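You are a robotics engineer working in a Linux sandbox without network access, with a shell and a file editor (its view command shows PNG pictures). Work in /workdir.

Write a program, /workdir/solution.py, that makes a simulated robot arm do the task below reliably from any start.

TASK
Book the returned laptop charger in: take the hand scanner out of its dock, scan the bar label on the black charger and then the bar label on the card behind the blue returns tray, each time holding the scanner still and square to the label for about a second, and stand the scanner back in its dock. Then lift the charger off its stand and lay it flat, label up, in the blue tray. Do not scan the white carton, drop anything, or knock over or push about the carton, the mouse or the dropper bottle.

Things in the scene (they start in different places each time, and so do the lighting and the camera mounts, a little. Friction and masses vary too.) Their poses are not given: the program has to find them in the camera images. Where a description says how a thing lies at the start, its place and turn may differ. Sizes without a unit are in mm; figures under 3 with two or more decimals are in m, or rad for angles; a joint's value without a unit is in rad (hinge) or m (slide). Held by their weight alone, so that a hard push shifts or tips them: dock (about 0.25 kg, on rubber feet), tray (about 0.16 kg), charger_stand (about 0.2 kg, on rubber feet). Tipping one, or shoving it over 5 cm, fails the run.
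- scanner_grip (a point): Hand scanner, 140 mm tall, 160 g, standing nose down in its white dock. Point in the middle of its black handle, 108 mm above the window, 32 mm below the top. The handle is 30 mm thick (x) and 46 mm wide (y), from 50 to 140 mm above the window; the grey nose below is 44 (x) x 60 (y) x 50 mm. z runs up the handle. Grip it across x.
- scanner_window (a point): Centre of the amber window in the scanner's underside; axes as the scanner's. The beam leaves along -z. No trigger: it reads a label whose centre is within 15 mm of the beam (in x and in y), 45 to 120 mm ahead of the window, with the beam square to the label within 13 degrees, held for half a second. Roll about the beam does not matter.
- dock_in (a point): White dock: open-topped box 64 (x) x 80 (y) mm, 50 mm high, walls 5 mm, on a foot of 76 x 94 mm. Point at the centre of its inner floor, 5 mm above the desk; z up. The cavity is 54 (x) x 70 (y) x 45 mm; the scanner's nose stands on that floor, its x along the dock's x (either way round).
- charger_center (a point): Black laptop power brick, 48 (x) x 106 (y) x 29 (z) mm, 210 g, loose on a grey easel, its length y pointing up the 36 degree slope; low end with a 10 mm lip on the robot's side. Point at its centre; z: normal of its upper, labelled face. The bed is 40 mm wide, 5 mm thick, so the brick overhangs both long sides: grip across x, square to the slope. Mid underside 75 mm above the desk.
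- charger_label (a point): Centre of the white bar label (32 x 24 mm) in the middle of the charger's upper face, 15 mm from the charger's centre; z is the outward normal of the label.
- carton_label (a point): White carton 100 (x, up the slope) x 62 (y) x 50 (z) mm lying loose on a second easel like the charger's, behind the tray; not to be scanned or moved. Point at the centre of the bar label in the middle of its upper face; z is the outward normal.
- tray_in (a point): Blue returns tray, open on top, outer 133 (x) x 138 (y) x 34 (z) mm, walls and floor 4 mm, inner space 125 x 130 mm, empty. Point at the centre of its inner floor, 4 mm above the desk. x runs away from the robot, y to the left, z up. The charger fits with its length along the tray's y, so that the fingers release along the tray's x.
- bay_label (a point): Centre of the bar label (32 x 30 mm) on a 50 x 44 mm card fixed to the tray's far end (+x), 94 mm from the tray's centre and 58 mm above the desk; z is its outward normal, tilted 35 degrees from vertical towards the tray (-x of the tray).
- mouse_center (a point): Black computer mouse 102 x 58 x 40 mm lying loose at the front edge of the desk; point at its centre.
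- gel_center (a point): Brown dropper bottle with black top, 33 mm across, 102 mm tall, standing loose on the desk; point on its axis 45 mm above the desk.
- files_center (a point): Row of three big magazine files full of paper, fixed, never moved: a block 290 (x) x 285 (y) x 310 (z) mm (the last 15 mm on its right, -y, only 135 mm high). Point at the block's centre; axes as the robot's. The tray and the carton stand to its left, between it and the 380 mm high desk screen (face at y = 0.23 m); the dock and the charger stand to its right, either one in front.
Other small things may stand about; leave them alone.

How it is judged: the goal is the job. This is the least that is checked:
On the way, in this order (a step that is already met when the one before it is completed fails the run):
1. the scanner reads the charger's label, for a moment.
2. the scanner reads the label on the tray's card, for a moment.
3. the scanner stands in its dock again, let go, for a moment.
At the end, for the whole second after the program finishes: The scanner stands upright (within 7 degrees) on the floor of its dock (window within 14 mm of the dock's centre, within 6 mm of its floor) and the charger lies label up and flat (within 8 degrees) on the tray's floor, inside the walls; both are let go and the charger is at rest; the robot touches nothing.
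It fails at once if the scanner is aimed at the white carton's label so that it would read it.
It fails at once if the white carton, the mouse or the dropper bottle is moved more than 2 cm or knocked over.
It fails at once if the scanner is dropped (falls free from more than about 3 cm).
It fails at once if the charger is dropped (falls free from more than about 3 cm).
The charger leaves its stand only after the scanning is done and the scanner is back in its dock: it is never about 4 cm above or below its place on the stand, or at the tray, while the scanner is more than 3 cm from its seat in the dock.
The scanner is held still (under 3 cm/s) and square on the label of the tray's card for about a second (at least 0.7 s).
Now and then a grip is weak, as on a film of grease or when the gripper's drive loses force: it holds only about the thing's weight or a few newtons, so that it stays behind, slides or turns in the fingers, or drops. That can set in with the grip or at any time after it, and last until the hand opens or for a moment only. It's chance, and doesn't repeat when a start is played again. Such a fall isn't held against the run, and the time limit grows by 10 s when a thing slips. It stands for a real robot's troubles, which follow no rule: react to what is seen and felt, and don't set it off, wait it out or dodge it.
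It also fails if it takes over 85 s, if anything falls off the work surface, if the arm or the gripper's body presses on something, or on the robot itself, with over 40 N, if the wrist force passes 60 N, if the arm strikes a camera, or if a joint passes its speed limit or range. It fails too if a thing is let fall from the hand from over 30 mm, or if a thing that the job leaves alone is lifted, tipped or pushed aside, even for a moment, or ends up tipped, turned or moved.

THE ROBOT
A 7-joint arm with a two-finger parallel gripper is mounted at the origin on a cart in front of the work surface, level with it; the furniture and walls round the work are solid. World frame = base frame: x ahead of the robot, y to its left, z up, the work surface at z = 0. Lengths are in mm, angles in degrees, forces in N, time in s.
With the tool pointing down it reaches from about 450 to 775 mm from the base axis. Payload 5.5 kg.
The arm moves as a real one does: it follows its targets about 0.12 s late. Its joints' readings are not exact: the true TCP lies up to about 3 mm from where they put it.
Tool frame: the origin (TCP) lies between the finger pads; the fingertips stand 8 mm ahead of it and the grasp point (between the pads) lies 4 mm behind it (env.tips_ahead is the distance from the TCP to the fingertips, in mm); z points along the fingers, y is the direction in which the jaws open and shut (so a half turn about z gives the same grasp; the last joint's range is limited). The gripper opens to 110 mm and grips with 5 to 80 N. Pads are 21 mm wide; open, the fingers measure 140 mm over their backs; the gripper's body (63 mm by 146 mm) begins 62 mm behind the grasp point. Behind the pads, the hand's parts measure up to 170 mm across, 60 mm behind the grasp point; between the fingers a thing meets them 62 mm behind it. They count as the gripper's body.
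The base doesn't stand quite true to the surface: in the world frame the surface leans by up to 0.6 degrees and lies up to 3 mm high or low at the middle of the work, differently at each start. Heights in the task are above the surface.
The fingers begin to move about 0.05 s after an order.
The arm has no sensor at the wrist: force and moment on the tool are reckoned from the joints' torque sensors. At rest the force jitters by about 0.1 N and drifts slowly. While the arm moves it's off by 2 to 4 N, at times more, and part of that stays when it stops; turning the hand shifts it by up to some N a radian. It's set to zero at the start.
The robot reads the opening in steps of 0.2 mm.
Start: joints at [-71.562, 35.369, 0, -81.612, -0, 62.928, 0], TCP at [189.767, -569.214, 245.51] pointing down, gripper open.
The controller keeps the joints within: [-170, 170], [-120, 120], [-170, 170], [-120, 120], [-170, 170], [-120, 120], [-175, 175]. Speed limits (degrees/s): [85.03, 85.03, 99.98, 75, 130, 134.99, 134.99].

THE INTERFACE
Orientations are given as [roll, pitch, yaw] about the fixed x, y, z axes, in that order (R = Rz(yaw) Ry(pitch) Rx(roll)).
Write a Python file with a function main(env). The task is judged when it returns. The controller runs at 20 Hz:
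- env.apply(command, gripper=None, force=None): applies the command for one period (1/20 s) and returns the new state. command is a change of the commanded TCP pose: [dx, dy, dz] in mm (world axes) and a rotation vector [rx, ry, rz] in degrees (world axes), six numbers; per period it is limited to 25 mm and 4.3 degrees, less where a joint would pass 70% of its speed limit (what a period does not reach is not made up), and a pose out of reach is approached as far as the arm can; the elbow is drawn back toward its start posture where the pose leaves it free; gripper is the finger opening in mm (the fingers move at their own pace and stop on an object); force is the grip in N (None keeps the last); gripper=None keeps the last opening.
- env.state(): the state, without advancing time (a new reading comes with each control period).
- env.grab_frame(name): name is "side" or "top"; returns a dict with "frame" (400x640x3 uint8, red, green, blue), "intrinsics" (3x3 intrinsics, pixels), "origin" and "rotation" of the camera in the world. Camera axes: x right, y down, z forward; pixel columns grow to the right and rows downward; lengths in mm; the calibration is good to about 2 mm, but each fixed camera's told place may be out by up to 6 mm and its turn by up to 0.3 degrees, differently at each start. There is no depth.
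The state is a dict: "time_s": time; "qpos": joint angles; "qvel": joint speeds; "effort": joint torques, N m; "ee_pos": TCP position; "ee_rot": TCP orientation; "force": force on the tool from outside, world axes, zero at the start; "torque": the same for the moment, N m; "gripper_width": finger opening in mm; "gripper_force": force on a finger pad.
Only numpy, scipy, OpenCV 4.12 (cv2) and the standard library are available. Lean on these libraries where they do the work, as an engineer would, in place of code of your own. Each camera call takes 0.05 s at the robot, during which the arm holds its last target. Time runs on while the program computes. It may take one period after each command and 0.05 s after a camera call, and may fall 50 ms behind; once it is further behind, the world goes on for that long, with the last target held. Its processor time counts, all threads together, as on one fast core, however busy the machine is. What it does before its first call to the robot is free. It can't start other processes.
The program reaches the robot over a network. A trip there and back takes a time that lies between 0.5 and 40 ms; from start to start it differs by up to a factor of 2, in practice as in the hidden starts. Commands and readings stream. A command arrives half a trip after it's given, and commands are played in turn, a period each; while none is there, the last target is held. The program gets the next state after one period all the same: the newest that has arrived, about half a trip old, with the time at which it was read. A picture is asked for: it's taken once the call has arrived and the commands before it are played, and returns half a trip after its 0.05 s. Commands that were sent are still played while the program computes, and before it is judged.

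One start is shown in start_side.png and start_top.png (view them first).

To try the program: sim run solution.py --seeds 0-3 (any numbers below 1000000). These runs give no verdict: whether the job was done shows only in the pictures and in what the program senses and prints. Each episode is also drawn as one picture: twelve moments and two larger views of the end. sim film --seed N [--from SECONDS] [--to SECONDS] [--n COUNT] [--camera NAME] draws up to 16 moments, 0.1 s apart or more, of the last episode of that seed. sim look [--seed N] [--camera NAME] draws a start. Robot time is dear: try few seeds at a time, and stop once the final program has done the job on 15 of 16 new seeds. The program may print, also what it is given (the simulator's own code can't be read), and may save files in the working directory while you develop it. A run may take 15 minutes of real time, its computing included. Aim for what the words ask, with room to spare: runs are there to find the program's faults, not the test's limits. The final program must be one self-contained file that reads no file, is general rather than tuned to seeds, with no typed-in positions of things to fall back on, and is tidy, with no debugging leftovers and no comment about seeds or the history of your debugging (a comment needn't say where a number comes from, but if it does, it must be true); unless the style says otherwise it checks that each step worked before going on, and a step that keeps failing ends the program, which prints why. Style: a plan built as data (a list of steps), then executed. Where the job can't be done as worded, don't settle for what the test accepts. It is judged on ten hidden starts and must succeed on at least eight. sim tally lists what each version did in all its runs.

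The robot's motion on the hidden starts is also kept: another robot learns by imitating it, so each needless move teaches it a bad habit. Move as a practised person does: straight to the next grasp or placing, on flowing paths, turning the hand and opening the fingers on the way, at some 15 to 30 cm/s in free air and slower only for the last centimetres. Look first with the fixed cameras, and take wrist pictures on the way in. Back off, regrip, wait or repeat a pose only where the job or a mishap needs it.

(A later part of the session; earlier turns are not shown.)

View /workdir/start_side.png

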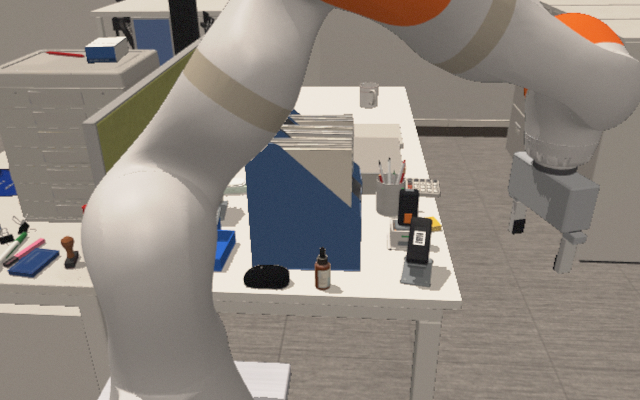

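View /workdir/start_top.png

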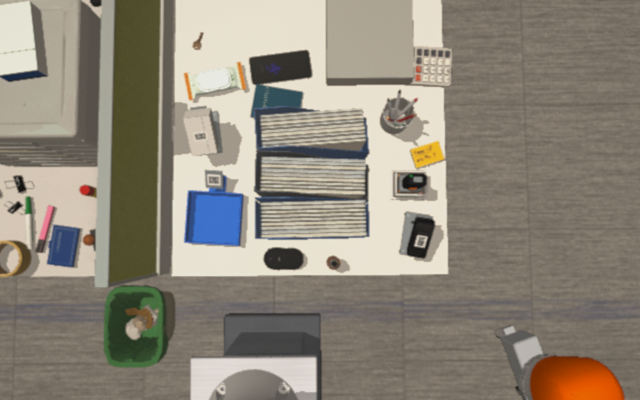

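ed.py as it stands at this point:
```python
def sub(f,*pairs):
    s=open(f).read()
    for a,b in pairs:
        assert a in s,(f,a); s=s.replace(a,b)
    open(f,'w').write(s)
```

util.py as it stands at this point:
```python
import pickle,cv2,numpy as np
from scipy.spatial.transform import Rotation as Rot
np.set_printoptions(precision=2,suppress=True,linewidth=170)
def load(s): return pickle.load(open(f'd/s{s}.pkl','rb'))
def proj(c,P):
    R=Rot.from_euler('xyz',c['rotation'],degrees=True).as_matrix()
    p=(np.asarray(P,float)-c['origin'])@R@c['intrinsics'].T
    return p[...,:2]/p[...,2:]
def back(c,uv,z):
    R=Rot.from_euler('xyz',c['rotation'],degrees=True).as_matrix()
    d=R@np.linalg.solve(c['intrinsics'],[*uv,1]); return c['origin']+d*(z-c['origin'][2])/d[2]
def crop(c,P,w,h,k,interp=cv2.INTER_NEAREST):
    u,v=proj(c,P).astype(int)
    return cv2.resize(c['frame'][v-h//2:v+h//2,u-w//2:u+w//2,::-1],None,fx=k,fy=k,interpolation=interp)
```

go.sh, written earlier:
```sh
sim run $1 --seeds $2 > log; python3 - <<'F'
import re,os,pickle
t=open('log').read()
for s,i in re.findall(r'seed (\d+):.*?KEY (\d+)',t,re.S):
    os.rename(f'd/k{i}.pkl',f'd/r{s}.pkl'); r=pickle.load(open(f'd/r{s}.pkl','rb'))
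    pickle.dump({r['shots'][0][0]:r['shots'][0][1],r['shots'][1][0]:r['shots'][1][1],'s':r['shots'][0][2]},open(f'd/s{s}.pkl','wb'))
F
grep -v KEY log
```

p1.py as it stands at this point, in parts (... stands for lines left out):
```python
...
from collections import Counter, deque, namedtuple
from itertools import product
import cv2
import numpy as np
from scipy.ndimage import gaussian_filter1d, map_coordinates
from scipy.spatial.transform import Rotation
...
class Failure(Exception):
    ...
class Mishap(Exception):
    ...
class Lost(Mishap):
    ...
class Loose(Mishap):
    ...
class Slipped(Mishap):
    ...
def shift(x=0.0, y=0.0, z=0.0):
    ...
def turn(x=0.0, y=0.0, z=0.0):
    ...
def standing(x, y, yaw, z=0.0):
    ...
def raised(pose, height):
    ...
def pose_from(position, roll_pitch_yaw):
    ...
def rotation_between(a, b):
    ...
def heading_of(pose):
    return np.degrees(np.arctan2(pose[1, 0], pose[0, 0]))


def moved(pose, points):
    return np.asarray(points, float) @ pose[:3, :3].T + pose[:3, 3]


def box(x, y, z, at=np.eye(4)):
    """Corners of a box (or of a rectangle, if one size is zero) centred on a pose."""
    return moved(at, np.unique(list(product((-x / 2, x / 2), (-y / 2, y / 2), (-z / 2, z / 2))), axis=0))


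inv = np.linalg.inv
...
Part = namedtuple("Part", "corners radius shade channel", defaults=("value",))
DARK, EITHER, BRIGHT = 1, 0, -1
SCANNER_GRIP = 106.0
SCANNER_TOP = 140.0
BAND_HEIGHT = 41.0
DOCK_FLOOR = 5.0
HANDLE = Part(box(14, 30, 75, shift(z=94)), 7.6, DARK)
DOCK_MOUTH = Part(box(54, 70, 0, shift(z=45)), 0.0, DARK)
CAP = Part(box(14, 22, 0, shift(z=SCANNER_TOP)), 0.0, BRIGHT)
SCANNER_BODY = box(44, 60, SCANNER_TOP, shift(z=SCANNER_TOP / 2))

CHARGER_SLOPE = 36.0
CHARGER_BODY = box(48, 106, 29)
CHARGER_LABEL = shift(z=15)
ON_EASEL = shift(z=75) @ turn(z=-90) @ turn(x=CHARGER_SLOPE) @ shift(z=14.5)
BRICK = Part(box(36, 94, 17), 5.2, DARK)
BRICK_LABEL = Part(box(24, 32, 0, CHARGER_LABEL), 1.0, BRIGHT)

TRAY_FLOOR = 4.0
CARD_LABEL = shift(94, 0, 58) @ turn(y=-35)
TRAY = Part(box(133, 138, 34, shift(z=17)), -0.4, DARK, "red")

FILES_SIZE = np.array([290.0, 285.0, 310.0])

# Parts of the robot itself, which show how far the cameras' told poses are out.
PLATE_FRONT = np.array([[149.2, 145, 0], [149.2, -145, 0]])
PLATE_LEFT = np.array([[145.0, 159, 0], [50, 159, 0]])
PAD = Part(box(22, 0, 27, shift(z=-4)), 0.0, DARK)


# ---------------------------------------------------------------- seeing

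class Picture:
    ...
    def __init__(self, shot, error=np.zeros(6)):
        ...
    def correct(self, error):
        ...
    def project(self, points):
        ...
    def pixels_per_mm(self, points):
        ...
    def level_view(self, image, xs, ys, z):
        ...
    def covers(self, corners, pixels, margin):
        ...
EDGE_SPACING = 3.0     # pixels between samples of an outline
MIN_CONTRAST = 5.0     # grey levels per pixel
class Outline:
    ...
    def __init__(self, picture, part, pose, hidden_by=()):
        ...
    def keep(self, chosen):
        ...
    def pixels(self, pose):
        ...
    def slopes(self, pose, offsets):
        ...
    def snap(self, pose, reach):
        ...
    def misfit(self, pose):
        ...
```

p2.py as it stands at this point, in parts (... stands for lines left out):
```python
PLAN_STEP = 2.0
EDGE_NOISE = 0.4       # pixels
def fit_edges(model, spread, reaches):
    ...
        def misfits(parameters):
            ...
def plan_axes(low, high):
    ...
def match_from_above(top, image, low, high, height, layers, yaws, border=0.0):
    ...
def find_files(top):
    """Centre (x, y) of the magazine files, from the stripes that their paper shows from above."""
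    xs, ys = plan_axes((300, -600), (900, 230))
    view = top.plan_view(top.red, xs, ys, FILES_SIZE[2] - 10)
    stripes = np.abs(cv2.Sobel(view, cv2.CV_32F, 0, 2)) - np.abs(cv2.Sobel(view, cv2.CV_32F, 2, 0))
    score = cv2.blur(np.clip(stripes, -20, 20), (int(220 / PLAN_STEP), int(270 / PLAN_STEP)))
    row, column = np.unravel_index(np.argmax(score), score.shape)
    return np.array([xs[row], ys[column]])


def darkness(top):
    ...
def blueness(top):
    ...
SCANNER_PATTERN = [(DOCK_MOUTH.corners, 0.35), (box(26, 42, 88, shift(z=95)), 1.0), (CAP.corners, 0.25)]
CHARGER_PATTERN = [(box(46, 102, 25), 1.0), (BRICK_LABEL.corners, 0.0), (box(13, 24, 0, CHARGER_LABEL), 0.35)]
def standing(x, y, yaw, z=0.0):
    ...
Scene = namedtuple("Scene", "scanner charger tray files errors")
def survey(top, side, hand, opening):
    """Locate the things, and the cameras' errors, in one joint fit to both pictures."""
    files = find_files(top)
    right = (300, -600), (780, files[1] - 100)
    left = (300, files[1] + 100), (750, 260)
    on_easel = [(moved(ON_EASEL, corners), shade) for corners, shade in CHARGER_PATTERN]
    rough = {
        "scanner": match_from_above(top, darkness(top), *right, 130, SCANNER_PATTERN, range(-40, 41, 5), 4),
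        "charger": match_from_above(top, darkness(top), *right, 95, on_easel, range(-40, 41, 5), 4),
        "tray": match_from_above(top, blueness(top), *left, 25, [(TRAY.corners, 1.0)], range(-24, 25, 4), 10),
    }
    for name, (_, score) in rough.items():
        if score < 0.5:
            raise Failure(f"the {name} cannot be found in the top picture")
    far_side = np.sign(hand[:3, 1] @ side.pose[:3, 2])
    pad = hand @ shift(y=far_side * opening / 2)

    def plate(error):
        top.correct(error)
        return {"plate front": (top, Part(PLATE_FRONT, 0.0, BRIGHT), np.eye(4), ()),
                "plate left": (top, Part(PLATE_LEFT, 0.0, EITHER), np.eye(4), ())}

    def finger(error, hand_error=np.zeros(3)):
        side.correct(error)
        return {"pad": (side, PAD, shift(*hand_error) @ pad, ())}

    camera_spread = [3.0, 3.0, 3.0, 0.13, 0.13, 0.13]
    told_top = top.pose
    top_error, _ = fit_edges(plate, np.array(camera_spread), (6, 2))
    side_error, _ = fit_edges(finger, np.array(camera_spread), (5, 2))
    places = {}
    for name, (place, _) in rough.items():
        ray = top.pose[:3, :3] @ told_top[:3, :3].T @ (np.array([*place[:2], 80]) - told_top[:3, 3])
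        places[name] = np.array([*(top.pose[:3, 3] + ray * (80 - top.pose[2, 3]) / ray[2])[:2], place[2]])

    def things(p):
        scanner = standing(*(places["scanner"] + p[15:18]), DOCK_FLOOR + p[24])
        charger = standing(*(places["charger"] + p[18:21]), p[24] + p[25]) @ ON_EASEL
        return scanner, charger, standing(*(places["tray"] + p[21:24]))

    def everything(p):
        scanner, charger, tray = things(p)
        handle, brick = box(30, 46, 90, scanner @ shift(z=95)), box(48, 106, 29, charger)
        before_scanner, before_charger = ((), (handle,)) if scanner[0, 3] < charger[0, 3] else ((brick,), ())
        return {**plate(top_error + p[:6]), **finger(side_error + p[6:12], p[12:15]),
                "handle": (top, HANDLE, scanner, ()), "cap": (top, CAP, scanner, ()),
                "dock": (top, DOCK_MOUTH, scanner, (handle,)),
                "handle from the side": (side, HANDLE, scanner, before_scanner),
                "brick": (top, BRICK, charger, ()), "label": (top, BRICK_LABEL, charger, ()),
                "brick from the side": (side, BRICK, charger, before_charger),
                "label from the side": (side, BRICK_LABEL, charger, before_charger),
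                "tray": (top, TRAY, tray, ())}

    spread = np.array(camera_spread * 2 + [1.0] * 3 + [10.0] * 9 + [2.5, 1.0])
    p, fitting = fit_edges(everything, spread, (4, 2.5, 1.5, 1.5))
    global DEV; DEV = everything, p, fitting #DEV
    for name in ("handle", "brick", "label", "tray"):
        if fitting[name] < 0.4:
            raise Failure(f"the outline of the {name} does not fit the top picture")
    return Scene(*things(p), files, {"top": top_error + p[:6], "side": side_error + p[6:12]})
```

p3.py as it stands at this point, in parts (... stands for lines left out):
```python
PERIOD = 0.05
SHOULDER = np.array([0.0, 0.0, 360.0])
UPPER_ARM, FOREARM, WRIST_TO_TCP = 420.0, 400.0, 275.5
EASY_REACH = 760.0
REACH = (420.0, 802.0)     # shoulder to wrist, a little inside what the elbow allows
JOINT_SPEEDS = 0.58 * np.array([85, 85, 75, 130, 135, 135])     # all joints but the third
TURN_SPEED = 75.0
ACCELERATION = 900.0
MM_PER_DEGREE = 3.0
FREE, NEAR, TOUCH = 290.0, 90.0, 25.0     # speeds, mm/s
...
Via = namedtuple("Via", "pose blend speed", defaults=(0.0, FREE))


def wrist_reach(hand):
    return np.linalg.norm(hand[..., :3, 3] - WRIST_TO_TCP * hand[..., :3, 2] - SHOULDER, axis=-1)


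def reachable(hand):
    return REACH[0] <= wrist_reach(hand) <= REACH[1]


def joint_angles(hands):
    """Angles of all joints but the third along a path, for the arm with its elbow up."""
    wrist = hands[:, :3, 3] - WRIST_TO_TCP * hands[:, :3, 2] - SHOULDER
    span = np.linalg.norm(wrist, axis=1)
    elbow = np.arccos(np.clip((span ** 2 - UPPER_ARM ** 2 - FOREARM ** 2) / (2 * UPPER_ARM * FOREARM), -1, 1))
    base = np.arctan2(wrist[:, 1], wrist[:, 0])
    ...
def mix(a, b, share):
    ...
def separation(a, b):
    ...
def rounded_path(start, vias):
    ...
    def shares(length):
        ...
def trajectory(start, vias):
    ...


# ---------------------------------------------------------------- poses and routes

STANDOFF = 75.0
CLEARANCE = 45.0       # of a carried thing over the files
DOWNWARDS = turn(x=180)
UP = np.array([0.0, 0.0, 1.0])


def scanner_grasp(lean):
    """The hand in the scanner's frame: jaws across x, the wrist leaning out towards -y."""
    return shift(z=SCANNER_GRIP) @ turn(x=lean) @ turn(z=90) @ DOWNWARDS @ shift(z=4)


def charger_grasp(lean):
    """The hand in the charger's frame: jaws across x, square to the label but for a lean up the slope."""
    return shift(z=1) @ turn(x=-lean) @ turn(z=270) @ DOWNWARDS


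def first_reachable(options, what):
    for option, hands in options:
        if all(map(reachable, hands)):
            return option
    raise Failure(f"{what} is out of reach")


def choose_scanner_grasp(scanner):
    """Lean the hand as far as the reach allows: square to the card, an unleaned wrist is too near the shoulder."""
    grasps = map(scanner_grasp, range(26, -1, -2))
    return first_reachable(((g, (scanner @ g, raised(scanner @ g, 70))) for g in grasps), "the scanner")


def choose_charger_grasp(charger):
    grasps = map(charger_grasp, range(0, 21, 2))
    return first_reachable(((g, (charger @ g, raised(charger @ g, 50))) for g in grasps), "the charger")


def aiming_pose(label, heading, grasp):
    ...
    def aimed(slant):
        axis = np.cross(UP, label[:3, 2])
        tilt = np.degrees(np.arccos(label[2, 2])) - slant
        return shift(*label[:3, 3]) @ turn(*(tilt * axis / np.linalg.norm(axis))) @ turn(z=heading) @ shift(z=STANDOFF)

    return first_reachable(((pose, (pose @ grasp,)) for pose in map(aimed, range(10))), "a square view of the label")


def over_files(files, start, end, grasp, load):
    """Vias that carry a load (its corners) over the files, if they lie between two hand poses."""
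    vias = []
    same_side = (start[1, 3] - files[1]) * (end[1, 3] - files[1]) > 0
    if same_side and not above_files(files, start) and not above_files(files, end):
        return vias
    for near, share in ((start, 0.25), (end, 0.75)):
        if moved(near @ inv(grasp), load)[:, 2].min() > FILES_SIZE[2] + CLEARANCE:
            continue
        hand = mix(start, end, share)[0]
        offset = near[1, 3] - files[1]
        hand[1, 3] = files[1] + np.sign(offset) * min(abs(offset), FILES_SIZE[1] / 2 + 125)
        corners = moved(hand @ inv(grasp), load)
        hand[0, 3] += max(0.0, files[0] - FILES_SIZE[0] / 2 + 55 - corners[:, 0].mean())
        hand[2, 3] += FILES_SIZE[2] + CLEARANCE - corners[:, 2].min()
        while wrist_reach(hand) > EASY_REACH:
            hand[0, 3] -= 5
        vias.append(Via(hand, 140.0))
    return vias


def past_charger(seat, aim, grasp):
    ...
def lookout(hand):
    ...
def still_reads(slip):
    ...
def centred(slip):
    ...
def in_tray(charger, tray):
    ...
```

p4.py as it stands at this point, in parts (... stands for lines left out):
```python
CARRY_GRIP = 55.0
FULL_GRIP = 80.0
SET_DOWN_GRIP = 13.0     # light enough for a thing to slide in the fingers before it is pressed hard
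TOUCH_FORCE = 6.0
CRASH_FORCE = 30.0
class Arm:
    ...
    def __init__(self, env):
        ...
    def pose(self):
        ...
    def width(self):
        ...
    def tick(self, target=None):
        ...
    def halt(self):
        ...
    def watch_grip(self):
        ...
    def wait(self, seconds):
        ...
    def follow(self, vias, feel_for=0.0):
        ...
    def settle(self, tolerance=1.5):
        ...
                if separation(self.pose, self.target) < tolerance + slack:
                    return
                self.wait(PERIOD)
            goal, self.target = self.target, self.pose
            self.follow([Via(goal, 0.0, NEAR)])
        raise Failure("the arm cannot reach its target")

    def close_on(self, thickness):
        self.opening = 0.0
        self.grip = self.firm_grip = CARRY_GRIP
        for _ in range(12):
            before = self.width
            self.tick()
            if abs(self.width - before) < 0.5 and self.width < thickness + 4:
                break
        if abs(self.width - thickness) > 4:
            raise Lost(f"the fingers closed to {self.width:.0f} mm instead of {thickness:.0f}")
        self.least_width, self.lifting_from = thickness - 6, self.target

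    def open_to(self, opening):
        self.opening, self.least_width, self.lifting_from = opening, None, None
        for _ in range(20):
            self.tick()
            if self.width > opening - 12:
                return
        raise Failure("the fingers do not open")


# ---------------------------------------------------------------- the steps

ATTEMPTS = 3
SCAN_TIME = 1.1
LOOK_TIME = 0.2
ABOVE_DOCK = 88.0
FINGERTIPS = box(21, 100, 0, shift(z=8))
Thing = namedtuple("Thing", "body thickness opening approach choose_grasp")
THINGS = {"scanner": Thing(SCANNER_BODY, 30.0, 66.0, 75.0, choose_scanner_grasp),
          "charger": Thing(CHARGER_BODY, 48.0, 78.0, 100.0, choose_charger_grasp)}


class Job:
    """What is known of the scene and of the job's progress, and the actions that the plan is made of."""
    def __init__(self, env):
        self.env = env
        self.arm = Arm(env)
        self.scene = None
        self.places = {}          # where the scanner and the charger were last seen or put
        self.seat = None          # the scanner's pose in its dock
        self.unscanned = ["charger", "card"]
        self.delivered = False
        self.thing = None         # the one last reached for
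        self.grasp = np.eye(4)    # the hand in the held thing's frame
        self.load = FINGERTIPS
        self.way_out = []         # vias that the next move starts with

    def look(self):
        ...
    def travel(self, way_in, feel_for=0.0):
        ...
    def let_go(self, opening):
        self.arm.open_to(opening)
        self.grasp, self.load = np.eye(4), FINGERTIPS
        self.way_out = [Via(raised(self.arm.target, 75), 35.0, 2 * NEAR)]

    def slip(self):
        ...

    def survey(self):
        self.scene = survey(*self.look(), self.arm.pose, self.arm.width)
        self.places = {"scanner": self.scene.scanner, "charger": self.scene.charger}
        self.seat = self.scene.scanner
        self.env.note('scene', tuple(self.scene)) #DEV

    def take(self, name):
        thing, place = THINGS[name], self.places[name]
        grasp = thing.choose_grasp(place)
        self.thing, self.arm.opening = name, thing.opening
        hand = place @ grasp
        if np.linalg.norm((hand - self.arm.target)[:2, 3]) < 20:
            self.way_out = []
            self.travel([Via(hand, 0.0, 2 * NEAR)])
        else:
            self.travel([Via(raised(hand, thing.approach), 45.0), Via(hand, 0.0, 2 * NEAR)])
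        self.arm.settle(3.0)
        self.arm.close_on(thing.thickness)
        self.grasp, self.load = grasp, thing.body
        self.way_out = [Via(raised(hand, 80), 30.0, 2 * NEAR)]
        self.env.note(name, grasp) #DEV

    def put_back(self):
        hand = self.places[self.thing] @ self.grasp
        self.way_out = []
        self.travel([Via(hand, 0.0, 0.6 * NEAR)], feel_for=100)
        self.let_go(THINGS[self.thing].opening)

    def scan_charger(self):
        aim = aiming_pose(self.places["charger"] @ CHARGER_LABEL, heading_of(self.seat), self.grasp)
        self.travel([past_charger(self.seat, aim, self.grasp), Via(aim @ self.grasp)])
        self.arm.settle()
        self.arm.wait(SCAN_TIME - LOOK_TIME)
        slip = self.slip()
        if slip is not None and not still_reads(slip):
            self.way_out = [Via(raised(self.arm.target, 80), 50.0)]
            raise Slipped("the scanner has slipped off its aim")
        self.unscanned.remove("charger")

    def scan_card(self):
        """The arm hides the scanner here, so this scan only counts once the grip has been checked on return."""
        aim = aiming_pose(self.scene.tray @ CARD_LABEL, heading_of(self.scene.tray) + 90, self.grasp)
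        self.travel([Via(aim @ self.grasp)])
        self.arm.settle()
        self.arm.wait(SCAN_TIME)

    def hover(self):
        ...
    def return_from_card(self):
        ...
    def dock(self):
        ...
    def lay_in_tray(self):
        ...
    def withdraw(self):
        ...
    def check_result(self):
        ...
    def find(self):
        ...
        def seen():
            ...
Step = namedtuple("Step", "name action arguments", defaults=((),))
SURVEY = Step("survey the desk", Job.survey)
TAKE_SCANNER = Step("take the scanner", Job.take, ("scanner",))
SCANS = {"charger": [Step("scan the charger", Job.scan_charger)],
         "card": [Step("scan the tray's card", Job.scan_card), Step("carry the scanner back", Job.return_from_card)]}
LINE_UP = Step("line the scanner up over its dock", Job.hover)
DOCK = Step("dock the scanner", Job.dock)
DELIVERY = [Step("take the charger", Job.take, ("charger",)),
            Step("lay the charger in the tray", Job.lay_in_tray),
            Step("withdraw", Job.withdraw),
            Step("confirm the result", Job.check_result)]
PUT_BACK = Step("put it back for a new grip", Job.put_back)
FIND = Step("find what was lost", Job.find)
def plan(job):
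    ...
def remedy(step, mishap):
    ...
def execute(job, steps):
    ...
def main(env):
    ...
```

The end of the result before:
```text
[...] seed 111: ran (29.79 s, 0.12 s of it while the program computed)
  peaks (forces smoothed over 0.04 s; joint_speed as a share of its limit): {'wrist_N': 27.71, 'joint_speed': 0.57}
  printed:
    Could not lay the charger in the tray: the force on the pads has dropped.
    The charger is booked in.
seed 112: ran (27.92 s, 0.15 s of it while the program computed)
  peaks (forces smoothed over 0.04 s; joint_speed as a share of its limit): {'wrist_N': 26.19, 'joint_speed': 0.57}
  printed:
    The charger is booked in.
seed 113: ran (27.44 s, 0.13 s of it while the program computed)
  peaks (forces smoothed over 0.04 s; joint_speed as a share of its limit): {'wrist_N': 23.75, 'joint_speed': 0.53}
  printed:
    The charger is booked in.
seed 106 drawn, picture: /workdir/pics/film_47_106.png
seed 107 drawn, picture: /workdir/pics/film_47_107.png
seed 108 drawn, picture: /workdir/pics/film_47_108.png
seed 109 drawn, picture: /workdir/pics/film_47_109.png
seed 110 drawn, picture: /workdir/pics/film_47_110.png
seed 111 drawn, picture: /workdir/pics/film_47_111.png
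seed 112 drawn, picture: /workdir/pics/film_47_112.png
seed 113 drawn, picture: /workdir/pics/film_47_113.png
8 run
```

```bash
cd /workdir; sim film --seed 106 --from 15.6 --to 17.3 --n 12 --camera side; sim film --seed 106 --from 16.5 --to 17.3 --n 4 --camera top; ls -t pics | head -3; sim tally | tail -1
```

View /workdir/pics/film_47_106.png

```text
picture: /workdir/pics/part_3_106.png
picture: /workdir/pics/part_4_106.png
part_4_106.png
part_3_106.png
film_47_113.png
version 14, solution.py as it stands: 8 runs, on seeds 106-113; peak wrist force 68 N, highest fall 0 mm, largest shift of a thing to be left alone 0 mm
```

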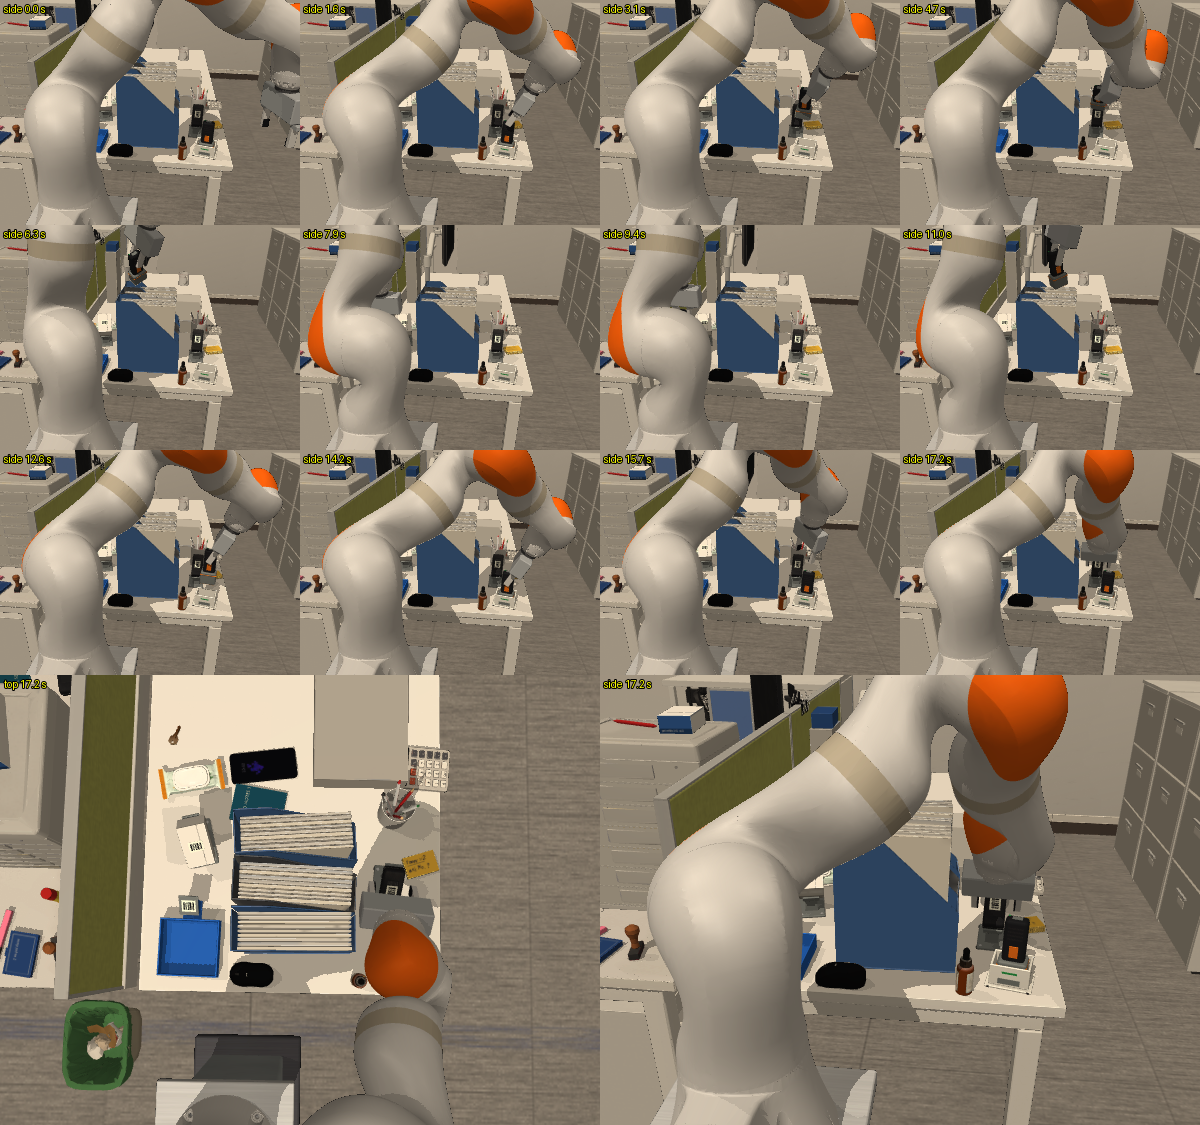

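```bash
cd /workdir; cat > cap2.py <<'E'
import pickle
def main(env):
    s=env.state(); sh=[(n,env.grab_frame(n),s,0) for n in ("top","side")]
    k=int(sh[0][1]['origin'][0]*1000); print('KEY',k); pickle.dump(dict(shots=sh),open(f'd/k{k}.pkl','wb'))
E
sh go.sh cap2.py 106 >/dev/null; python3 -W ignore vis.py '[106,11,1,7,9,12]' | grep -v '^  ' | head -6| cut -c1-130
```

View /workdir/pics/part_3_106.png

```text
106 0.34 [ 574. -158.] [ 435.3  -402.79    2.83] -13.5 [ 594.57 -371.47   86.51] -5.9 [458.77  89.63   0.  ] -1.7 {'top': array([ 
11 0.36 [ 572. -150.] [ 555.22 -397.47    3.15] -15.6 [ 423.97 -369.45   85.42] -9.9 [459.49 113.03   0.  ] 1.0 {'top': array([ 4.
1 0.33 [ 582. -144.] [ 441.2  -415.22    4.69] -10.4 [ 585.86 -392.07   86.02] 21.1 [455.65 103.74   0.  ] -4.3 {'top': array([ 3.
7 0.35 [ 582. -154.] [ 417.47 -404.16    3.82] -20.1 [ 533.59 -440.84   85.74] -13.7 [484.57  90.23   0.  ] -4.6 {'top': array([-2
9 0.35 [ 586. -148.] [ 418.21 -412.1     5.54] 16.5 [ 554.04 -423.2    86.77] 5.5 [448.13  96.09   0.  ] -3.2 {'top': array([-5.99
12 0.34 [ 578. -146.] [ 477.73 -390.8     4.97] -15.7 [ 605.69 -381.74   88.35] 8.7 [474.77  92.8    0.  ] 7.3 {'top': array([-0.2
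```

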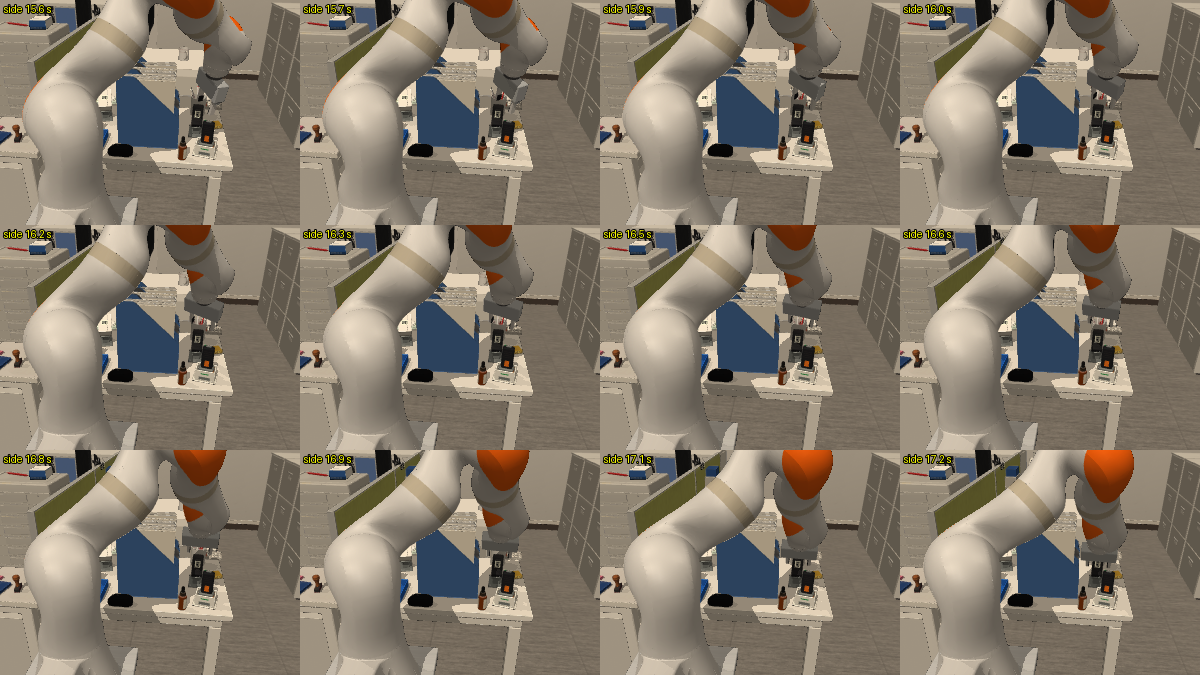

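```bash
cd /workdir; cat p1.py p2.py p2b.py p3.py p4.py > probe.py; cat >> probe.py <<'E'
def main(env):
    job=Job(env); job.survey(); arm=job.arm; S=job.scene
    def probe(name,d,n):
        arm.settle(); arm.wait(.3); f0=arm.state['force']; t0=arm.state['torque']
        for i in range(n):
            arm.tick(shift(*d)@arm.target)
            if np.linalg.norm(arm.state['force']-f0)>7: break
        p=arm.pose; print(name,i,n,p[:3,3].round(1),(arm.state['force']-f0).round(1),(arm.state['torque']-t0).round(2),arm.state['qpos'].round())
        arm.tick(shift(*(-8*np.array(d)))@arm.target)
    hand=S.charger@charger_grasp(0); print(S.files,hand[:3,3]); arm.opening=78
    arm.follow([Via(raised(hand,200),50),Via(raised(hand,50))]); probe('down',[0,0,-.25],200)
    arm.follow([Via(raised(arm.target,130))]); arm.opening=10
    V=lambda y,z,x=515: standing(x,y,180,z)@DOWNWARDS
    arm.follow([Via(V(-385,200)),Via(V(-385,150))]); probe('tall',[0,.25,0],220)
    arm.follow([Via(V(-400,150)),Via(V(-400,55),0,NEAR)]); probe('low',[0,.25,0],200)
    arm.follow([Via(V(-400,55)),Via(V(-400,380),60),Via(V(85,380),30),Via(V(85,150))]); probe('left',[0,-.25,0],220)
E
cat wrap.py >> probe.py; sh go.sh probe.py 106
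```

```text
seed 106: ran (37.45 s, 0.17 s of it while the program computed)
  peaks (forces smoothed over 0.04 s; joint_speed as a share of its limit): {'wrist_N': 9.81, 'joint_speed': 0.56}
  printed:
    [ 574. -158.] [ 593.98961569 -371.40932609   87.31635012]
    down 159 200 [ 594.1 -371.4   98.1] [-1.2 -1.1  7.8] [ 0.6  -0.28 -0.03] [-58.  52.  27. -94.   9.   9. -49.]
    tall 100 220 [ 515.  -360.5  150. ] [ 1.6 -7.4 -2. ] [-0.58 -0.02 -0.34] [-35.  46.   1. -79.  -1.  55. -35.]
    low 99 200 [ 515.  -375.9   55. ] [ 0.3 -8.2 -1.4] [-1.03 -0.07 -0.28] [-36.  55.  -0. -78.  -0.  47. -36.]
    left 115 220 [515.   56.7 150. ] [-1.5  8.1 -0.5] [0.81 0.3  0.16] [   6.   34.    1. -101.   -0.   45.    7.]
seed 106 drawn, picture: /workdir/pics/film_49_106.png
1 run
```

```bash
cd /workdir; python3 - <<'E'
from ed import sub
sub('p1.py',("FILES_SIZE = np.array([290.0, 285.0, 310.0])\n","""FILES_SIZE = np.array([290.0, 285.0, 310.0])
FILES_BLOCKS = [((0, 7.5, 155), (290, 270, 310)), ((0, 0, 67.5), (290, 285, 135))]     # centre and size
FILES_SPINES = Part(np.array([[125.0, 123, 310], [-125, 123, 310]]), 0.0, DARK, "red")     # their upper edge
"""),('def box(x, y, z, at=np.eye(4)):','''def lattice(x, y, z, at=np.eye(4)):
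    """Points that fill a box centred on a pose."""
    return moved(at, list(product(*(np.linspace(-size / 2, size / 2, int(size / 16) + 2) for size in (x, y, z)))))


def box(x, y, z, at=np.eye(4)):'''),
("SCANNER_BODY = box(44, 60, SCANNER_TOP, shift(z=SCANNER_TOP / 2))","SCANNER_BODY = np.vstack([lattice(44, 60, 50, shift(z=25)), lattice(30, 46, 90, shift(z=95))])"))
sub('p2.py',('''    return Scene(*things(p), files, {"top": top_error + p[:6], "side": side_error + p[6:12]})''',
'''    errors = {"top": top_error + p[:6], "side": side_error + p[6:12]}
    top.correct(errors["top"])
    change, _ = fit_edges(lambda dy: {"spines": (top, FILES_SPINES, shift(files[0], files[1] + dy[0]), ())},
                          np.array([12.0]), (12, 4, 2))
    return Scene(*things(p), files + [0, change[0]], errors)'''),
("Centre (x, y) of the magazine files, from","Rough centre (x, y) of the magazine files, from"))
s=open('p3.py').read()
a=s.index('def charger_grasp'); b=s.index('def over_files')
s=s[:a]+'''def gap_to_files(files, points):
    local = np.atleast_2d(points) - [*files, 0]
    return min(np.linalg.norm(np.maximum(np.abs(local - centre) - np.divide(size, 2), 0), axis=1).min()
               for centre, size in FILES_BLOCKS)


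def fits(files, hand):
    """Whether the arm can hold the hand at this pose, clear of the files."""
    gaps = [gap_to_files(files, moved(hand, points)) - radius for points, radius in HAND_SHAPE]
    return REACH[0] <= wrist_reach(hand) <= REACH[1] and min(gaps) > MIN_GAP


def scanner_grip(files, scanner):
    """The hand's pose for gripping the scanner, and the grasp that results.

    The hand leans as far as the reach allows: in line with the scanner and square to the card,
    it would bring the wrist too near the shoulder.
    """
    for grasp in map(scanner_grasp, range(26, -1, -2)):
        if fits(files, scanner @ grasp) and fits(files, raised(scanner @ grasp, 70)):
            return scanner @ grasp, grasp
    raise Failure("the scanner is out of reach")


def charger_grip(files, charger):
    """The hand's pose for gripping the charger, and the grasp that results.

    The hand is square to the label if there is room. If not, it is rolled about the charger's length,
    and the charger squares itself between the pads as it is lifted.
    """
    for roll in sorted(range(-20, 21, 2), key=abs):
        hand = charger @ turn(y=roll) @ CHARGER_GRASP
        if fits(files, hand) and fits(files, drawn_back(hand, 50)):
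            return hand, CHARGER_GRASP
    raise Failure("there is no room to grip the charger")


def drawn_back(hand, distance):
    """The hand moved as nearly straight up as it can be along the plane of its pads."""
    direction = UP - hand[2, 1] * hand[:3, 1]
    return shift(*(distance * direction / np.linalg.norm(direction))) @ hand


def aiming_pose(files, label, heading, grasp):
    """Scanner pose with its beam on a label, rolled to a heading, and as square as the arm can hold it."""
    axis = np.cross(UP, label[:3, 2])
    for slant in range(10):
        tilt = (np.degrees(np.arccos(label[2, 2])) - slant) * axis / np.linalg.norm(axis)
        aim = shift(*label[:3, 3]) @ turn(*tilt) @ turn(z=heading) @ shift(z=STANDOFF)
        if fits(files, aim @ grasp) and gap_to_files(files, moved(aim, SCANNER_BODY)) > MIN_GAP:
            return aim
    raise Failure("the scanner cannot be held square to the label")


'''+s[b:]
open('p3.py','w').write(s)
sub('p3.py',('''def reachable(hand):
    return REACH[0] <= wrist_reach(hand) <= REACH[1]


''',''),("UP = np.array([0.0, 0.0, 1.0])\n","""UP = np.array([0.0, 0.0, 1.0])
MIN_GAP = 7.0
# The gripper's body, the flange and the wrist in the hand's frame, as points and the radius round them.
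HAND_SHAPE = [(lattice(63, 146, 80, shift(z=-106)), 0.0), ([0, 0, -200], 55.0), ([0, 0, -WRIST_TO_TCP], 72.0)]
CHARGER_GRASP = shift(z=1) @ turn(z=270) @ DOWNWARDS     # the hand in the charger's frame, jaws across x
"""),
('''        hand[1, 3] = files[1] + np.sign(offset) * min(abs(offset), FILES_SIZE[1] / 2 + 125)
''','''        beside = near[0, 3] > files[0] - FILES_SIZE[0] / 2 - 60 and not above_files(files, near)
        aside = np.clip(abs(offset), FILES_SIZE[1] / 2 + 115 if beside else 0, FILES_SIZE[1] / 2 + 125)
        hand[1, 3] = files[1] + np.sign(offset) * aside
'''))
s=open('p4.py').read()
a=s.index('    def take('); b=s.index('    def scan_charger')
s=s[:a]+'''    def take(self, name):
        thing, place = THINGS[name], self.places[name]
        hand, grasp = thing.grip(self.scene.files, place)
        askew = separation(hand, place @ grasp) > 1
        self.thing, self.arm.opening = name, thing.opening
        self.arm.firm_grip = SET_DOWN_GRIP if askew else CARRY_GRIP
        if np.linalg.norm((hand - self.arm.target)[:2, 3]) < 20:
            self.way_out = []
            self.travel([Via(hand, 0.0, 2 * NEAR)])
        else:
            self.travel([Via(drawn_back(hand, thing.approach), 45.0), Via(hand, 0.0, 2 * NEAR)])
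        self.arm.settle(3.0)
        if askew:     # take it off its support before squeezing, or it would be pressed down into it
            self.arm.close()
            hand = drawn_back(hand, 8)
            self.arm.follow([Via(hand, 0.0, NEAR)])
            self.arm.settle(3.0)
        self.arm.take_hold(thing.thickness)
        self.grasp, self.load, self.taken_at = grasp, thing.body, hand
        self.way_out = [Via(drawn_back(hand, 80), 30.0, 2 * NEAR)]

    def put_back(self):
        self.way_out = []
        self.travel([Via(self.taken_at, 0.0, 0.6 * NEAR)], feel_for=100)
        self.let_go(THINGS[self.thing].opening)

'''+s[b:]
a=s.index('    def close_on'); b=s.index('    def open_to')
s=s[:a]+'''    def close(self):
        """Shut the fingers until they stop."""
        self.opening, self.grip = 0.0, self.firm_grip
        for period in range(14):
            before = self.width
            self.tick()
            if period > 2 and abs(self.width - before) < 0.5:
                return

    def take_hold(self, thickness):
        self.firm_grip = CARRY_GRIP
        self.close()
        if abs(self.width - thickness) > 4:
            raise Lost(f"the fingers closed to {self.width:.0f} mm instead of {thickness:.0f}")
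        self.least_width, self.lifting_from = thickness - 6, self.target

'''+s[b:]
open('p4.py','w').write(s)
sub('p4.py',("approach choose_grasp","approach grip"),("choose_scanner_grasp","scanner_grip"),("choose_charger_grasp","charger_grip"),
("        self.grasp = np.eye(4)    #","        self.taken_at = None      # the hand's pose when it took hold of that one\n        self.grasp = np.eye(4)    #"),
("[Via(raised(self.arm.target, 75), 35.0","[Via(drawn_back(self.arm.target, 75), 35.0"),
('''        aim = aiming_pose(self.places["charger"] @ CHARGER_LABEL, heading_of(self.seat), self.grasp)''','''        aim = aiming_pose(self.scene.files, self.places["charger"] @ CHARGER_LABEL, heading_of(self.seat), self.grasp)'''),
('''        aim = aiming_pose(self.scene.tray @ CARD_LABEL, heading_of(self.scene.tray) + 90, self.grasp)''','''        aim = aiming_pose(self.scene.files, self.scene.tray @ CARD_LABEL, heading_of(self.scene.tray) + 90, self.grasp)'''))
sub('p4.py',("        self.way_out = [Via(drawn_back(hand, 80), 30.0, 2 * NEAR)]\n","        self.way_out = [Via(drawn_back(hand, 80), 30.0, 2 * NEAR)]\n        self.env.note(name, grasp) #DEV\n        print('   roll', round(np.linalg.norm(rotation_between(hand, place @ grasp))), self.scene.files.round(), place[:3, 3].round(), round(heading_of(place))) #DEV\n"))
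E
python3 -W ignore vis.py '[*range(14),101,104,106]' | grep -v '^  ' | head -17| cut -c1-30
cat > chk2.py <<'E'
# dry run of the real Job on a perfect kinematic stub, measuring clearances along all paths
from util import *
import sys
exec(''.join(l for i in (1,2,'2b',3,4) for l in open(f'p{i}.py') if '#DEV' not in l))
def sd(P,T,size):
    q=np.abs(moved(inv(T),P))-np.array(size)/2
    return np.linalg.norm(np.maximum(q,0),axis=1)+np.minimum(q.max(1),0)
class Env:
    def __init__(s): s.T=pose_from([189.8,-569.2,245.5],[180,.09,108.4]); s.w=110; s.log=[]; s.f=55
    def state(s): return dict(ee_pos=s.T[:3,3].copy(),ee_rot=Rot.from_matrix(s.T[:3,:3]).as_euler('xyz',degrees=True),force=np.zeros(3),gripper_width=s.w,gripper_force=s.f)
    def apply(s,c,g,f):
        p=s.T[:3,3]+c[:3]; s.T=turn(*c[3:])@s.T; s.T[:3,3]=p; s.f=f
        s.w=g if g else THINGS[job.thing].thickness
        s.log.append((s.T,s.w,cur,job.thing if g==0 else None,job.grasp)); return s.state()
Job.slip=lambda s:None
_t=Job.travel; Job.travel=lambda s,*a,**k:_t(s,*a,**k) or True
rng=np.random.default_rng(int(sys.argv[1])); W={}; CH=lattice(48,106,29)
for it in range(int(sys.argv[2])):
    far=it%2; U=lambda a,b: rng.choice([a,b,rng.uniform(a,b)])
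    cx=U(425,462) if far else U(545,610)
    sc=standing(U(max(555,cx+130),598) if far else U(415,min(480,cx-125)),U(-420,-378),U(-22,20),5)
    ch=standing(cx,rng.choice([-368,-368,-385,-410,-458]),U(-25,25))@ON_EASEL
    tr=standing(U(438,520),U(83,120),U(-8,8))
    env=Env(); job=Job(env); job.scene=Scene(sc,ch,tr,np.array([580,-160.]),None); job.places=dict(scanner=sc,charger=ch); job.seat=sc
    desc=f'{it} sc {sc[:2,3].round()} {heading_of(sc):.0f} ch {ch[:2,3].round()} {heading_of(ch)+90:.0f} tr {tr[:2,3].round()}'
    try:
        for st in plan(job)[:-1]: cur=st.name; st.action(job,*st.arguments)
    except Failure as e: print(desc,'FAIL',cur,e); continue
    worst={}
    for h,op,name,held,g in env.log[::2]:
        obs={'files':(shift(587,-152.5,155),(290,270,310)),'low':(shift(587,-160,67.5),(290,285,135)),'screen':(shift(800,250,190),(900,40,380)),'card':(tr@CARD_LABEL,(50,44,4))}
        if held!='charger' and name!='withdraw': obs['charger']=(ch,(48,106,29))
        if held!='scanner': obs['scanner']=(sc@shift(z=95),(30,46,90))
        sets={'body':(moved(h,HAND_SHAPE[0][0]),0),'link7':(moved(h,[[0,0,-200]]),55),'wrist':(moved(h,[[0,0,-275]]),72)}
        sets['fing']=(moved(h,np.vstack([lattice(21,15,70,shift(y=k*(op/2+7.5),z=-27)) for k in(1,-1)])),0)
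        if held and not name.startswith('take'): sets['load']=(moved(h@inv(g),SCANNER_BODY if held=='scanner' else CH),0)
        for n,(P,r) in sets.items():
            for o,(T,s) in obs.items():
                k=(name,n+'/'+o); worst[k]=min(worst.get(k,1e9),sd(P,T,s).min()-r)
    R=wrist_reach(np.array([l[0] for l in env.log]))
    hand,_=charger_grip(job.scene.files,ch)
    print(desc,'roll %.0f'%np.linalg.norm(rotation_between(hand,ch@CHARGER_GRASP)),'reach %.0f-%.0f t %.1f'%(R.min(),R.max(),len(R)/20),{k:round(v) for k,v in worst.items() if v<9})
E
for i in 1 2 3 4; do OMP_NUM_THREADS=1 python3 chk2.py $i 16 > c$i.txt & done; wait; cat c?.txt
```

```text
0 0.29 [ 586.  -173.5] [ 590.1
1 0.37 [ 582.   -127.57] [ 441
2 0.40 [ 584. -174.] [ 586.72 
3 0.32 [ 580.   -170.99] [ 576
4 0.35 [ 580.   -171.32] [ 587
5 0.30 [ 578.   -173.87] [ 589
6 0.32 [ 584.  -172.3] [ 592.6
7 0.35 [ 582.   -173.11] [ 417
8 0.35 [ 578.   -172.25] [ 591
9 0.35 [ 586.  -169.6] [ 418.2
10 0.34 [ 584.   -173.96] [ 58
11 0.34 [ 572.   -169.75] [ 55
12 0.32 [ 578.   -169.24] [ 47
13 0.31 [ 588.   -172.95] [ 58
101 0.38 [ 578.   -167.23] [ 5
104 0.36 [ 576.   -173.23] [ 5
106 0.34 [ 574.   -175.23] [ 4
0 sc [ 421. -420.] -22 ch [ 570. -367.] -5 tr [438.  83.] roll 16 reach 422-722 t 23.7 {('take the charger', 'body/low'): 8, ('take the charger', 'fing/scanner'): 7}
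1 sc [ 555. -378.] -5 ch [ 417. -364.] -25 tr [461.  83.] roll 8 reach 420-747 t 25.7 {('take the charger', 'body/files'): 7}
2 sc [ 420. -420.] -0 ch [ 537. -364.] -25 tr [520. 120.] FAIL take the charger there is no room to grip the charger
3 sc [ 598. -378.] 3 ch [ 454. -372.] 25 tr [520.  83.] roll 0 reach 434-789 t 25.4 {}
4 sc [ 424. -378.] -22 ch [ 581. -371.] 18 tr [438. 120.] roll 0 reach 422-718 t 23.7 {}
5 sc [ 597. -420.] 5 ch [ 454. -461.] 23 tr [438. 116.] roll 0 reach 424-801 t 25.5 {}
6 sc [ 475. -378.] 6 ch [ 602. -364.] -25 tr [455.  85.] FAIL take the charger there is no room to grip the charger
7 sc [ 555. -412.] 20 ch [ 417. -372.] 25 tr [520. 106.] roll 0 reach 434-800 t 25.6 {}
8 sc [ 420. -420.] -8 ch [ 537. -462.] 25 tr [438.  83.] roll 0 reach 422-747 t 23.6 {('take the charger', 'body/scanner'): 0, ('lay the charger in the tray', 'body/scanner'): 0}
9 sc [ 585. -420.] 20 ch [ 417. -406.] -25 tr [520. 120.] roll 0 reach 432-799 t 27.1 {}
10 sc [ 415. -420.] -22 ch [ 537. -462.] 25 tr [438. 111.] roll 0 reach 424-734 t 23.9 {('take the charger', 'body/scanner'): 6, ('lay the charger in the tray', 'body/scanner'): 7}
11 sc [ 598. -420.] -22 ch [ 443. -364.] -25 tr [462. 111.] roll 10 reach 425-774 t 26.2 {('take the charger', 'fing/low'): 6}
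12 sc [ 480. -384.] -22 ch [ 602. -406.] -25 tr [438.  97.] roll 8 reach 423-724 t 24.0 {}
13 sc [ 598. -420.] 18 ch [ 454. -372.] 24 tr [468. 120.] roll 0 reach 422-800 t 25.6 {}
14 sc [ 415. -379.] -22 ch [ 537. -462.] 25 tr [520.  83.] roll 0 reach 434-733 t 24.1 {}
15 sc [ 555. -394.] -7 ch [ 417. -406.] -25 tr [520. 101.] roll 0 reach 432-754 t 26.1 {}
0 sc [ 415. -378.] 20 ch [ 537. -454.] -25 tr [438. 120.] roll 0 reach 422-724 t 23.2 {}
1 sc [ 592. -378.] 20 ch [ 454. -364.] -25 tr [520. 116.] roll 14 reach 434-800 t 26.6 {("scan the tray's card", 'load/files'): 4, ('take the charger', 'fing/low'): 7}
2 sc [ 420. -378.] -22 ch [ 537. -386.] 9 tr [520. 120.] roll 0 reach 434-717 t 23.9 {}
3 sc [ 598. -394.] 20 ch [ 454. -389.] 25 tr [520.  83.] roll 0 reach 434-801 t 25.6 {}
4 sc [ 480. -378.] 20 ch [ 602. -414.] 25 tr [520.  83.] roll 0 reach 434-759 t 23.6 {('take the charger', 'body/scanner'): 1, ('lay the charger in the tray', 'body/scanner'): 4}
5 sc [ 592. -416.] 20 ch [ 454. -389.] 25 tr [520.  83.] roll 0 reach 434-802 t 25.4 {}
6 sc [ 430. -391.] 20 ch [ 602. -406.] -25 tr [438.  83.] roll 8 reach 422-729 t 23.4 {}
7 sc [ 598. -401.] -22 ch [ 421. -367.] -6 tr [520.  83.] roll 0 reach 434-762 t 25.8 {('take the charger', 'body/files'): 6}
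8 sc [ 415. -408.] 18 ch [ 566. -364.] -25 tr [484.  85.] FAIL scan the charger the scanner cannot be held square to the label
9 sc [ 597. -387.] -20 ch [ 454. -459.] 6 tr [438.  83.] roll 0 reach 422-757 t 25.3 {}
10 sc [ 446. -378.] 20 ch [ 590. -372.] 25 tr [520. 104.] roll 0 reach 434-732 t 23.4 {}
11 sc [ 598. -420.] 16 ch [ 417. -414.] 25 tr [438. 120.] roll 0 reach 424-806 t 25.9 {}
12 sc [ 415. -378.] -18 ch [ 602. -414.] 25 tr [520. 116.] roll 0 reach 434-732 t 23.9 {}
13 sc [ 555. -390.] 20 ch [ 417. -454.] -25 tr [438.  94.] roll 0 reach 423-786 t 25.9 {}
14 sc [ 420. -378.] 9 ch [ 537. -382.] -19 tr [438.  83.] roll 18 reach 422-725 t 23.6 {('take the charger', 'body/low'): 9, ('take the charger', 'body/scanner'): 5}
15 sc [ 598. -409.] -22 ch [ 417. -364.] -25 tr [441. 120.] roll 8 reach 420-767 t 26.4 {}
0 sc [ 415. -420.] -22 ch [ 537. -414.] 25 tr [438.  83.] roll 0 reach 422-722 t 23.6 {('take the charger', 'fing/scanner'): 8}
1 sc [ 596. -408.] 20 ch [ 454. -408.] -10 tr [438.  83.] roll 0 reach 421-801 t 25.9 {}
2 sc [ 420. -420.] -6 ch [ 537. -364.] -25 tr [514.  83.] FAIL take the charger there is no room to grip the charger
3 sc [ 598. -392.] -22 ch [ 443. -457.] -4 tr [510. 120.] roll 0 reach 434-757 t 25.6 {}
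4 sc [ 415. -378.] -10 ch [ 602. -389.] 25 tr [488.  83.] roll 0 reach 433-728 t 23.6 {}
5 sc [ 598. -420.] -15 ch [ 438. -459.] 6 tr [520. 120.] roll 0 reach 434-787 t 25.8 {}
6 sc [ 415. -378.] -17 ch [ 537. -364.] -25 tr [520. 109.] FAIL scan the charger the scanner cannot be held square to the label
7 sc [ 592. -405.] -22 ch [ 454. -406.] -25 tr [520.  83.] roll 0 reach 434-760 t 26.1 {}
8 sc [ 451. -403.] -22 ch [ 569. -364.] -25 tr [470. 120.] FAIL scan the charger the scanner cannot be held square to the label
9 sc [ 592. -420.] 17 ch [ 454. -381.] -25 tr [507.  83.] roll 8 reach 431-802 t 26.6 {}
10 sc [ 480. -378.] 20 ch [ 602. -389.] 25 tr [520. 120.] roll 0 reach 434-739 t 23.8 {}
11 sc [ 598. -378.] -22 ch [ 417. -372.] 25 tr [438. 120.] roll 0 reach 425-748 t 25.6 {}
12 sc [ 423. -403.] 15 ch [ 602. -455.] -18 tr [438.  85.] roll 0 reach 420-731 t 23.0 {}
13 sc [ 555. -378.] -22 ch [ 417. -389.] 25 tr [438.  83.] roll 0 reach 420-735 t 25.1 {}
14 sc [ 440. -420.] -0 ch [ 557. -381.] -25 tr [520. 120.] FAIL take the charger there is no room to grip the charger
15 sc [ 592. -378.] 15 ch [ 454. -406.] -25 tr [520. 120.] roll 0 reach 434-800 t 27.1 {}
0 sc [ 480. -378.] 20 ch [ 598. -408.] -16 tr [438. 120.] roll 2 reach 425-737 t 23.9 {}
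1 sc [ 598. -378.] 20 ch [ 454. -364.] -25 tr [515.  83.] roll 14 reach 434-804 t 26.6 {("scan the tray's card", 'load/files'): 3, ('take the charger', 'fing/low'): 7}
2 sc [ 452. -420.] -22 ch [ 569. -389.] 25 tr [438.  83.] roll 0 reach 422-727 t 23.6 {('take the charger', 'fing/scanner'): 8}
3 sc [ 578. -388.] 20 ch [ 434. -384.] -7 tr [438.  83.] roll 0 reach 422-801 t 26.1 {}
4 sc [ 415. -420.] -10 ch [ 537. -462.] 25 tr [438. 120.] roll 0 reach 425-744 t 23.8 {('take the charger', 'body/scanner'): 5, ('lay the charger in the tray', 'body/scanner'): 5}
5 sc [ 570. -415.] -6 ch [ 432. -454.] -25 tr [438.  83.] roll 0 reach 422-780 t 25.8 {}
6 sc [ 415. -398.] -18 ch [ 537. -372.] 25 tr [479. 120.] roll 0 reach 433-721 t 23.9 {('take the charger', 'fing/scanner'): 9}
7 sc [ 593. -420.] -22 ch [ 454. -369.] 8 tr [520.  83.] roll 0 reach 434-771 t 25.4 {}
8 sc [ 415. -378.] -1 ch [ 602. -414.] 25 tr [453.  83.] roll 0 reach 424-742 t 23.6 {}
9 sc [ 596. -378.] -10 ch [ 447. -388.] 20 tr [520.  83.] roll 0 reach 434-767 t 25.3 {}
10 sc [ 459. -378.] -22 ch [ 576. -370.] 17 tr [438. 120.] roll 0 reach 422-722 t 23.9 {}
11 sc [ 596. -420.] -22 ch [ 420. -381.] -25 tr [496. 114.] roll 4 reach 421-773 t 26.8 {}
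12 sc [ 419. -378.] -19 ch [ 537. -369.] 10 tr [465. 120.] roll 4 reach 431-717 t 24.1 {}
13 sc [ 598. -378.] -22 ch [ 432. -413.] 19 tr [520.  83.] roll 0 reach 434-748 t 25.5 {}
14 sc [ 415. -378.] 20 ch [ 578. -381.] -25 tr [520.  94.] FAIL take the charger there is no room to grip the charger
15 sc [ 587. -415.] 4 ch [ 417. -372.] 25 tr [438.  83.] roll 0 reach 422-801 t 25.6 {}
```

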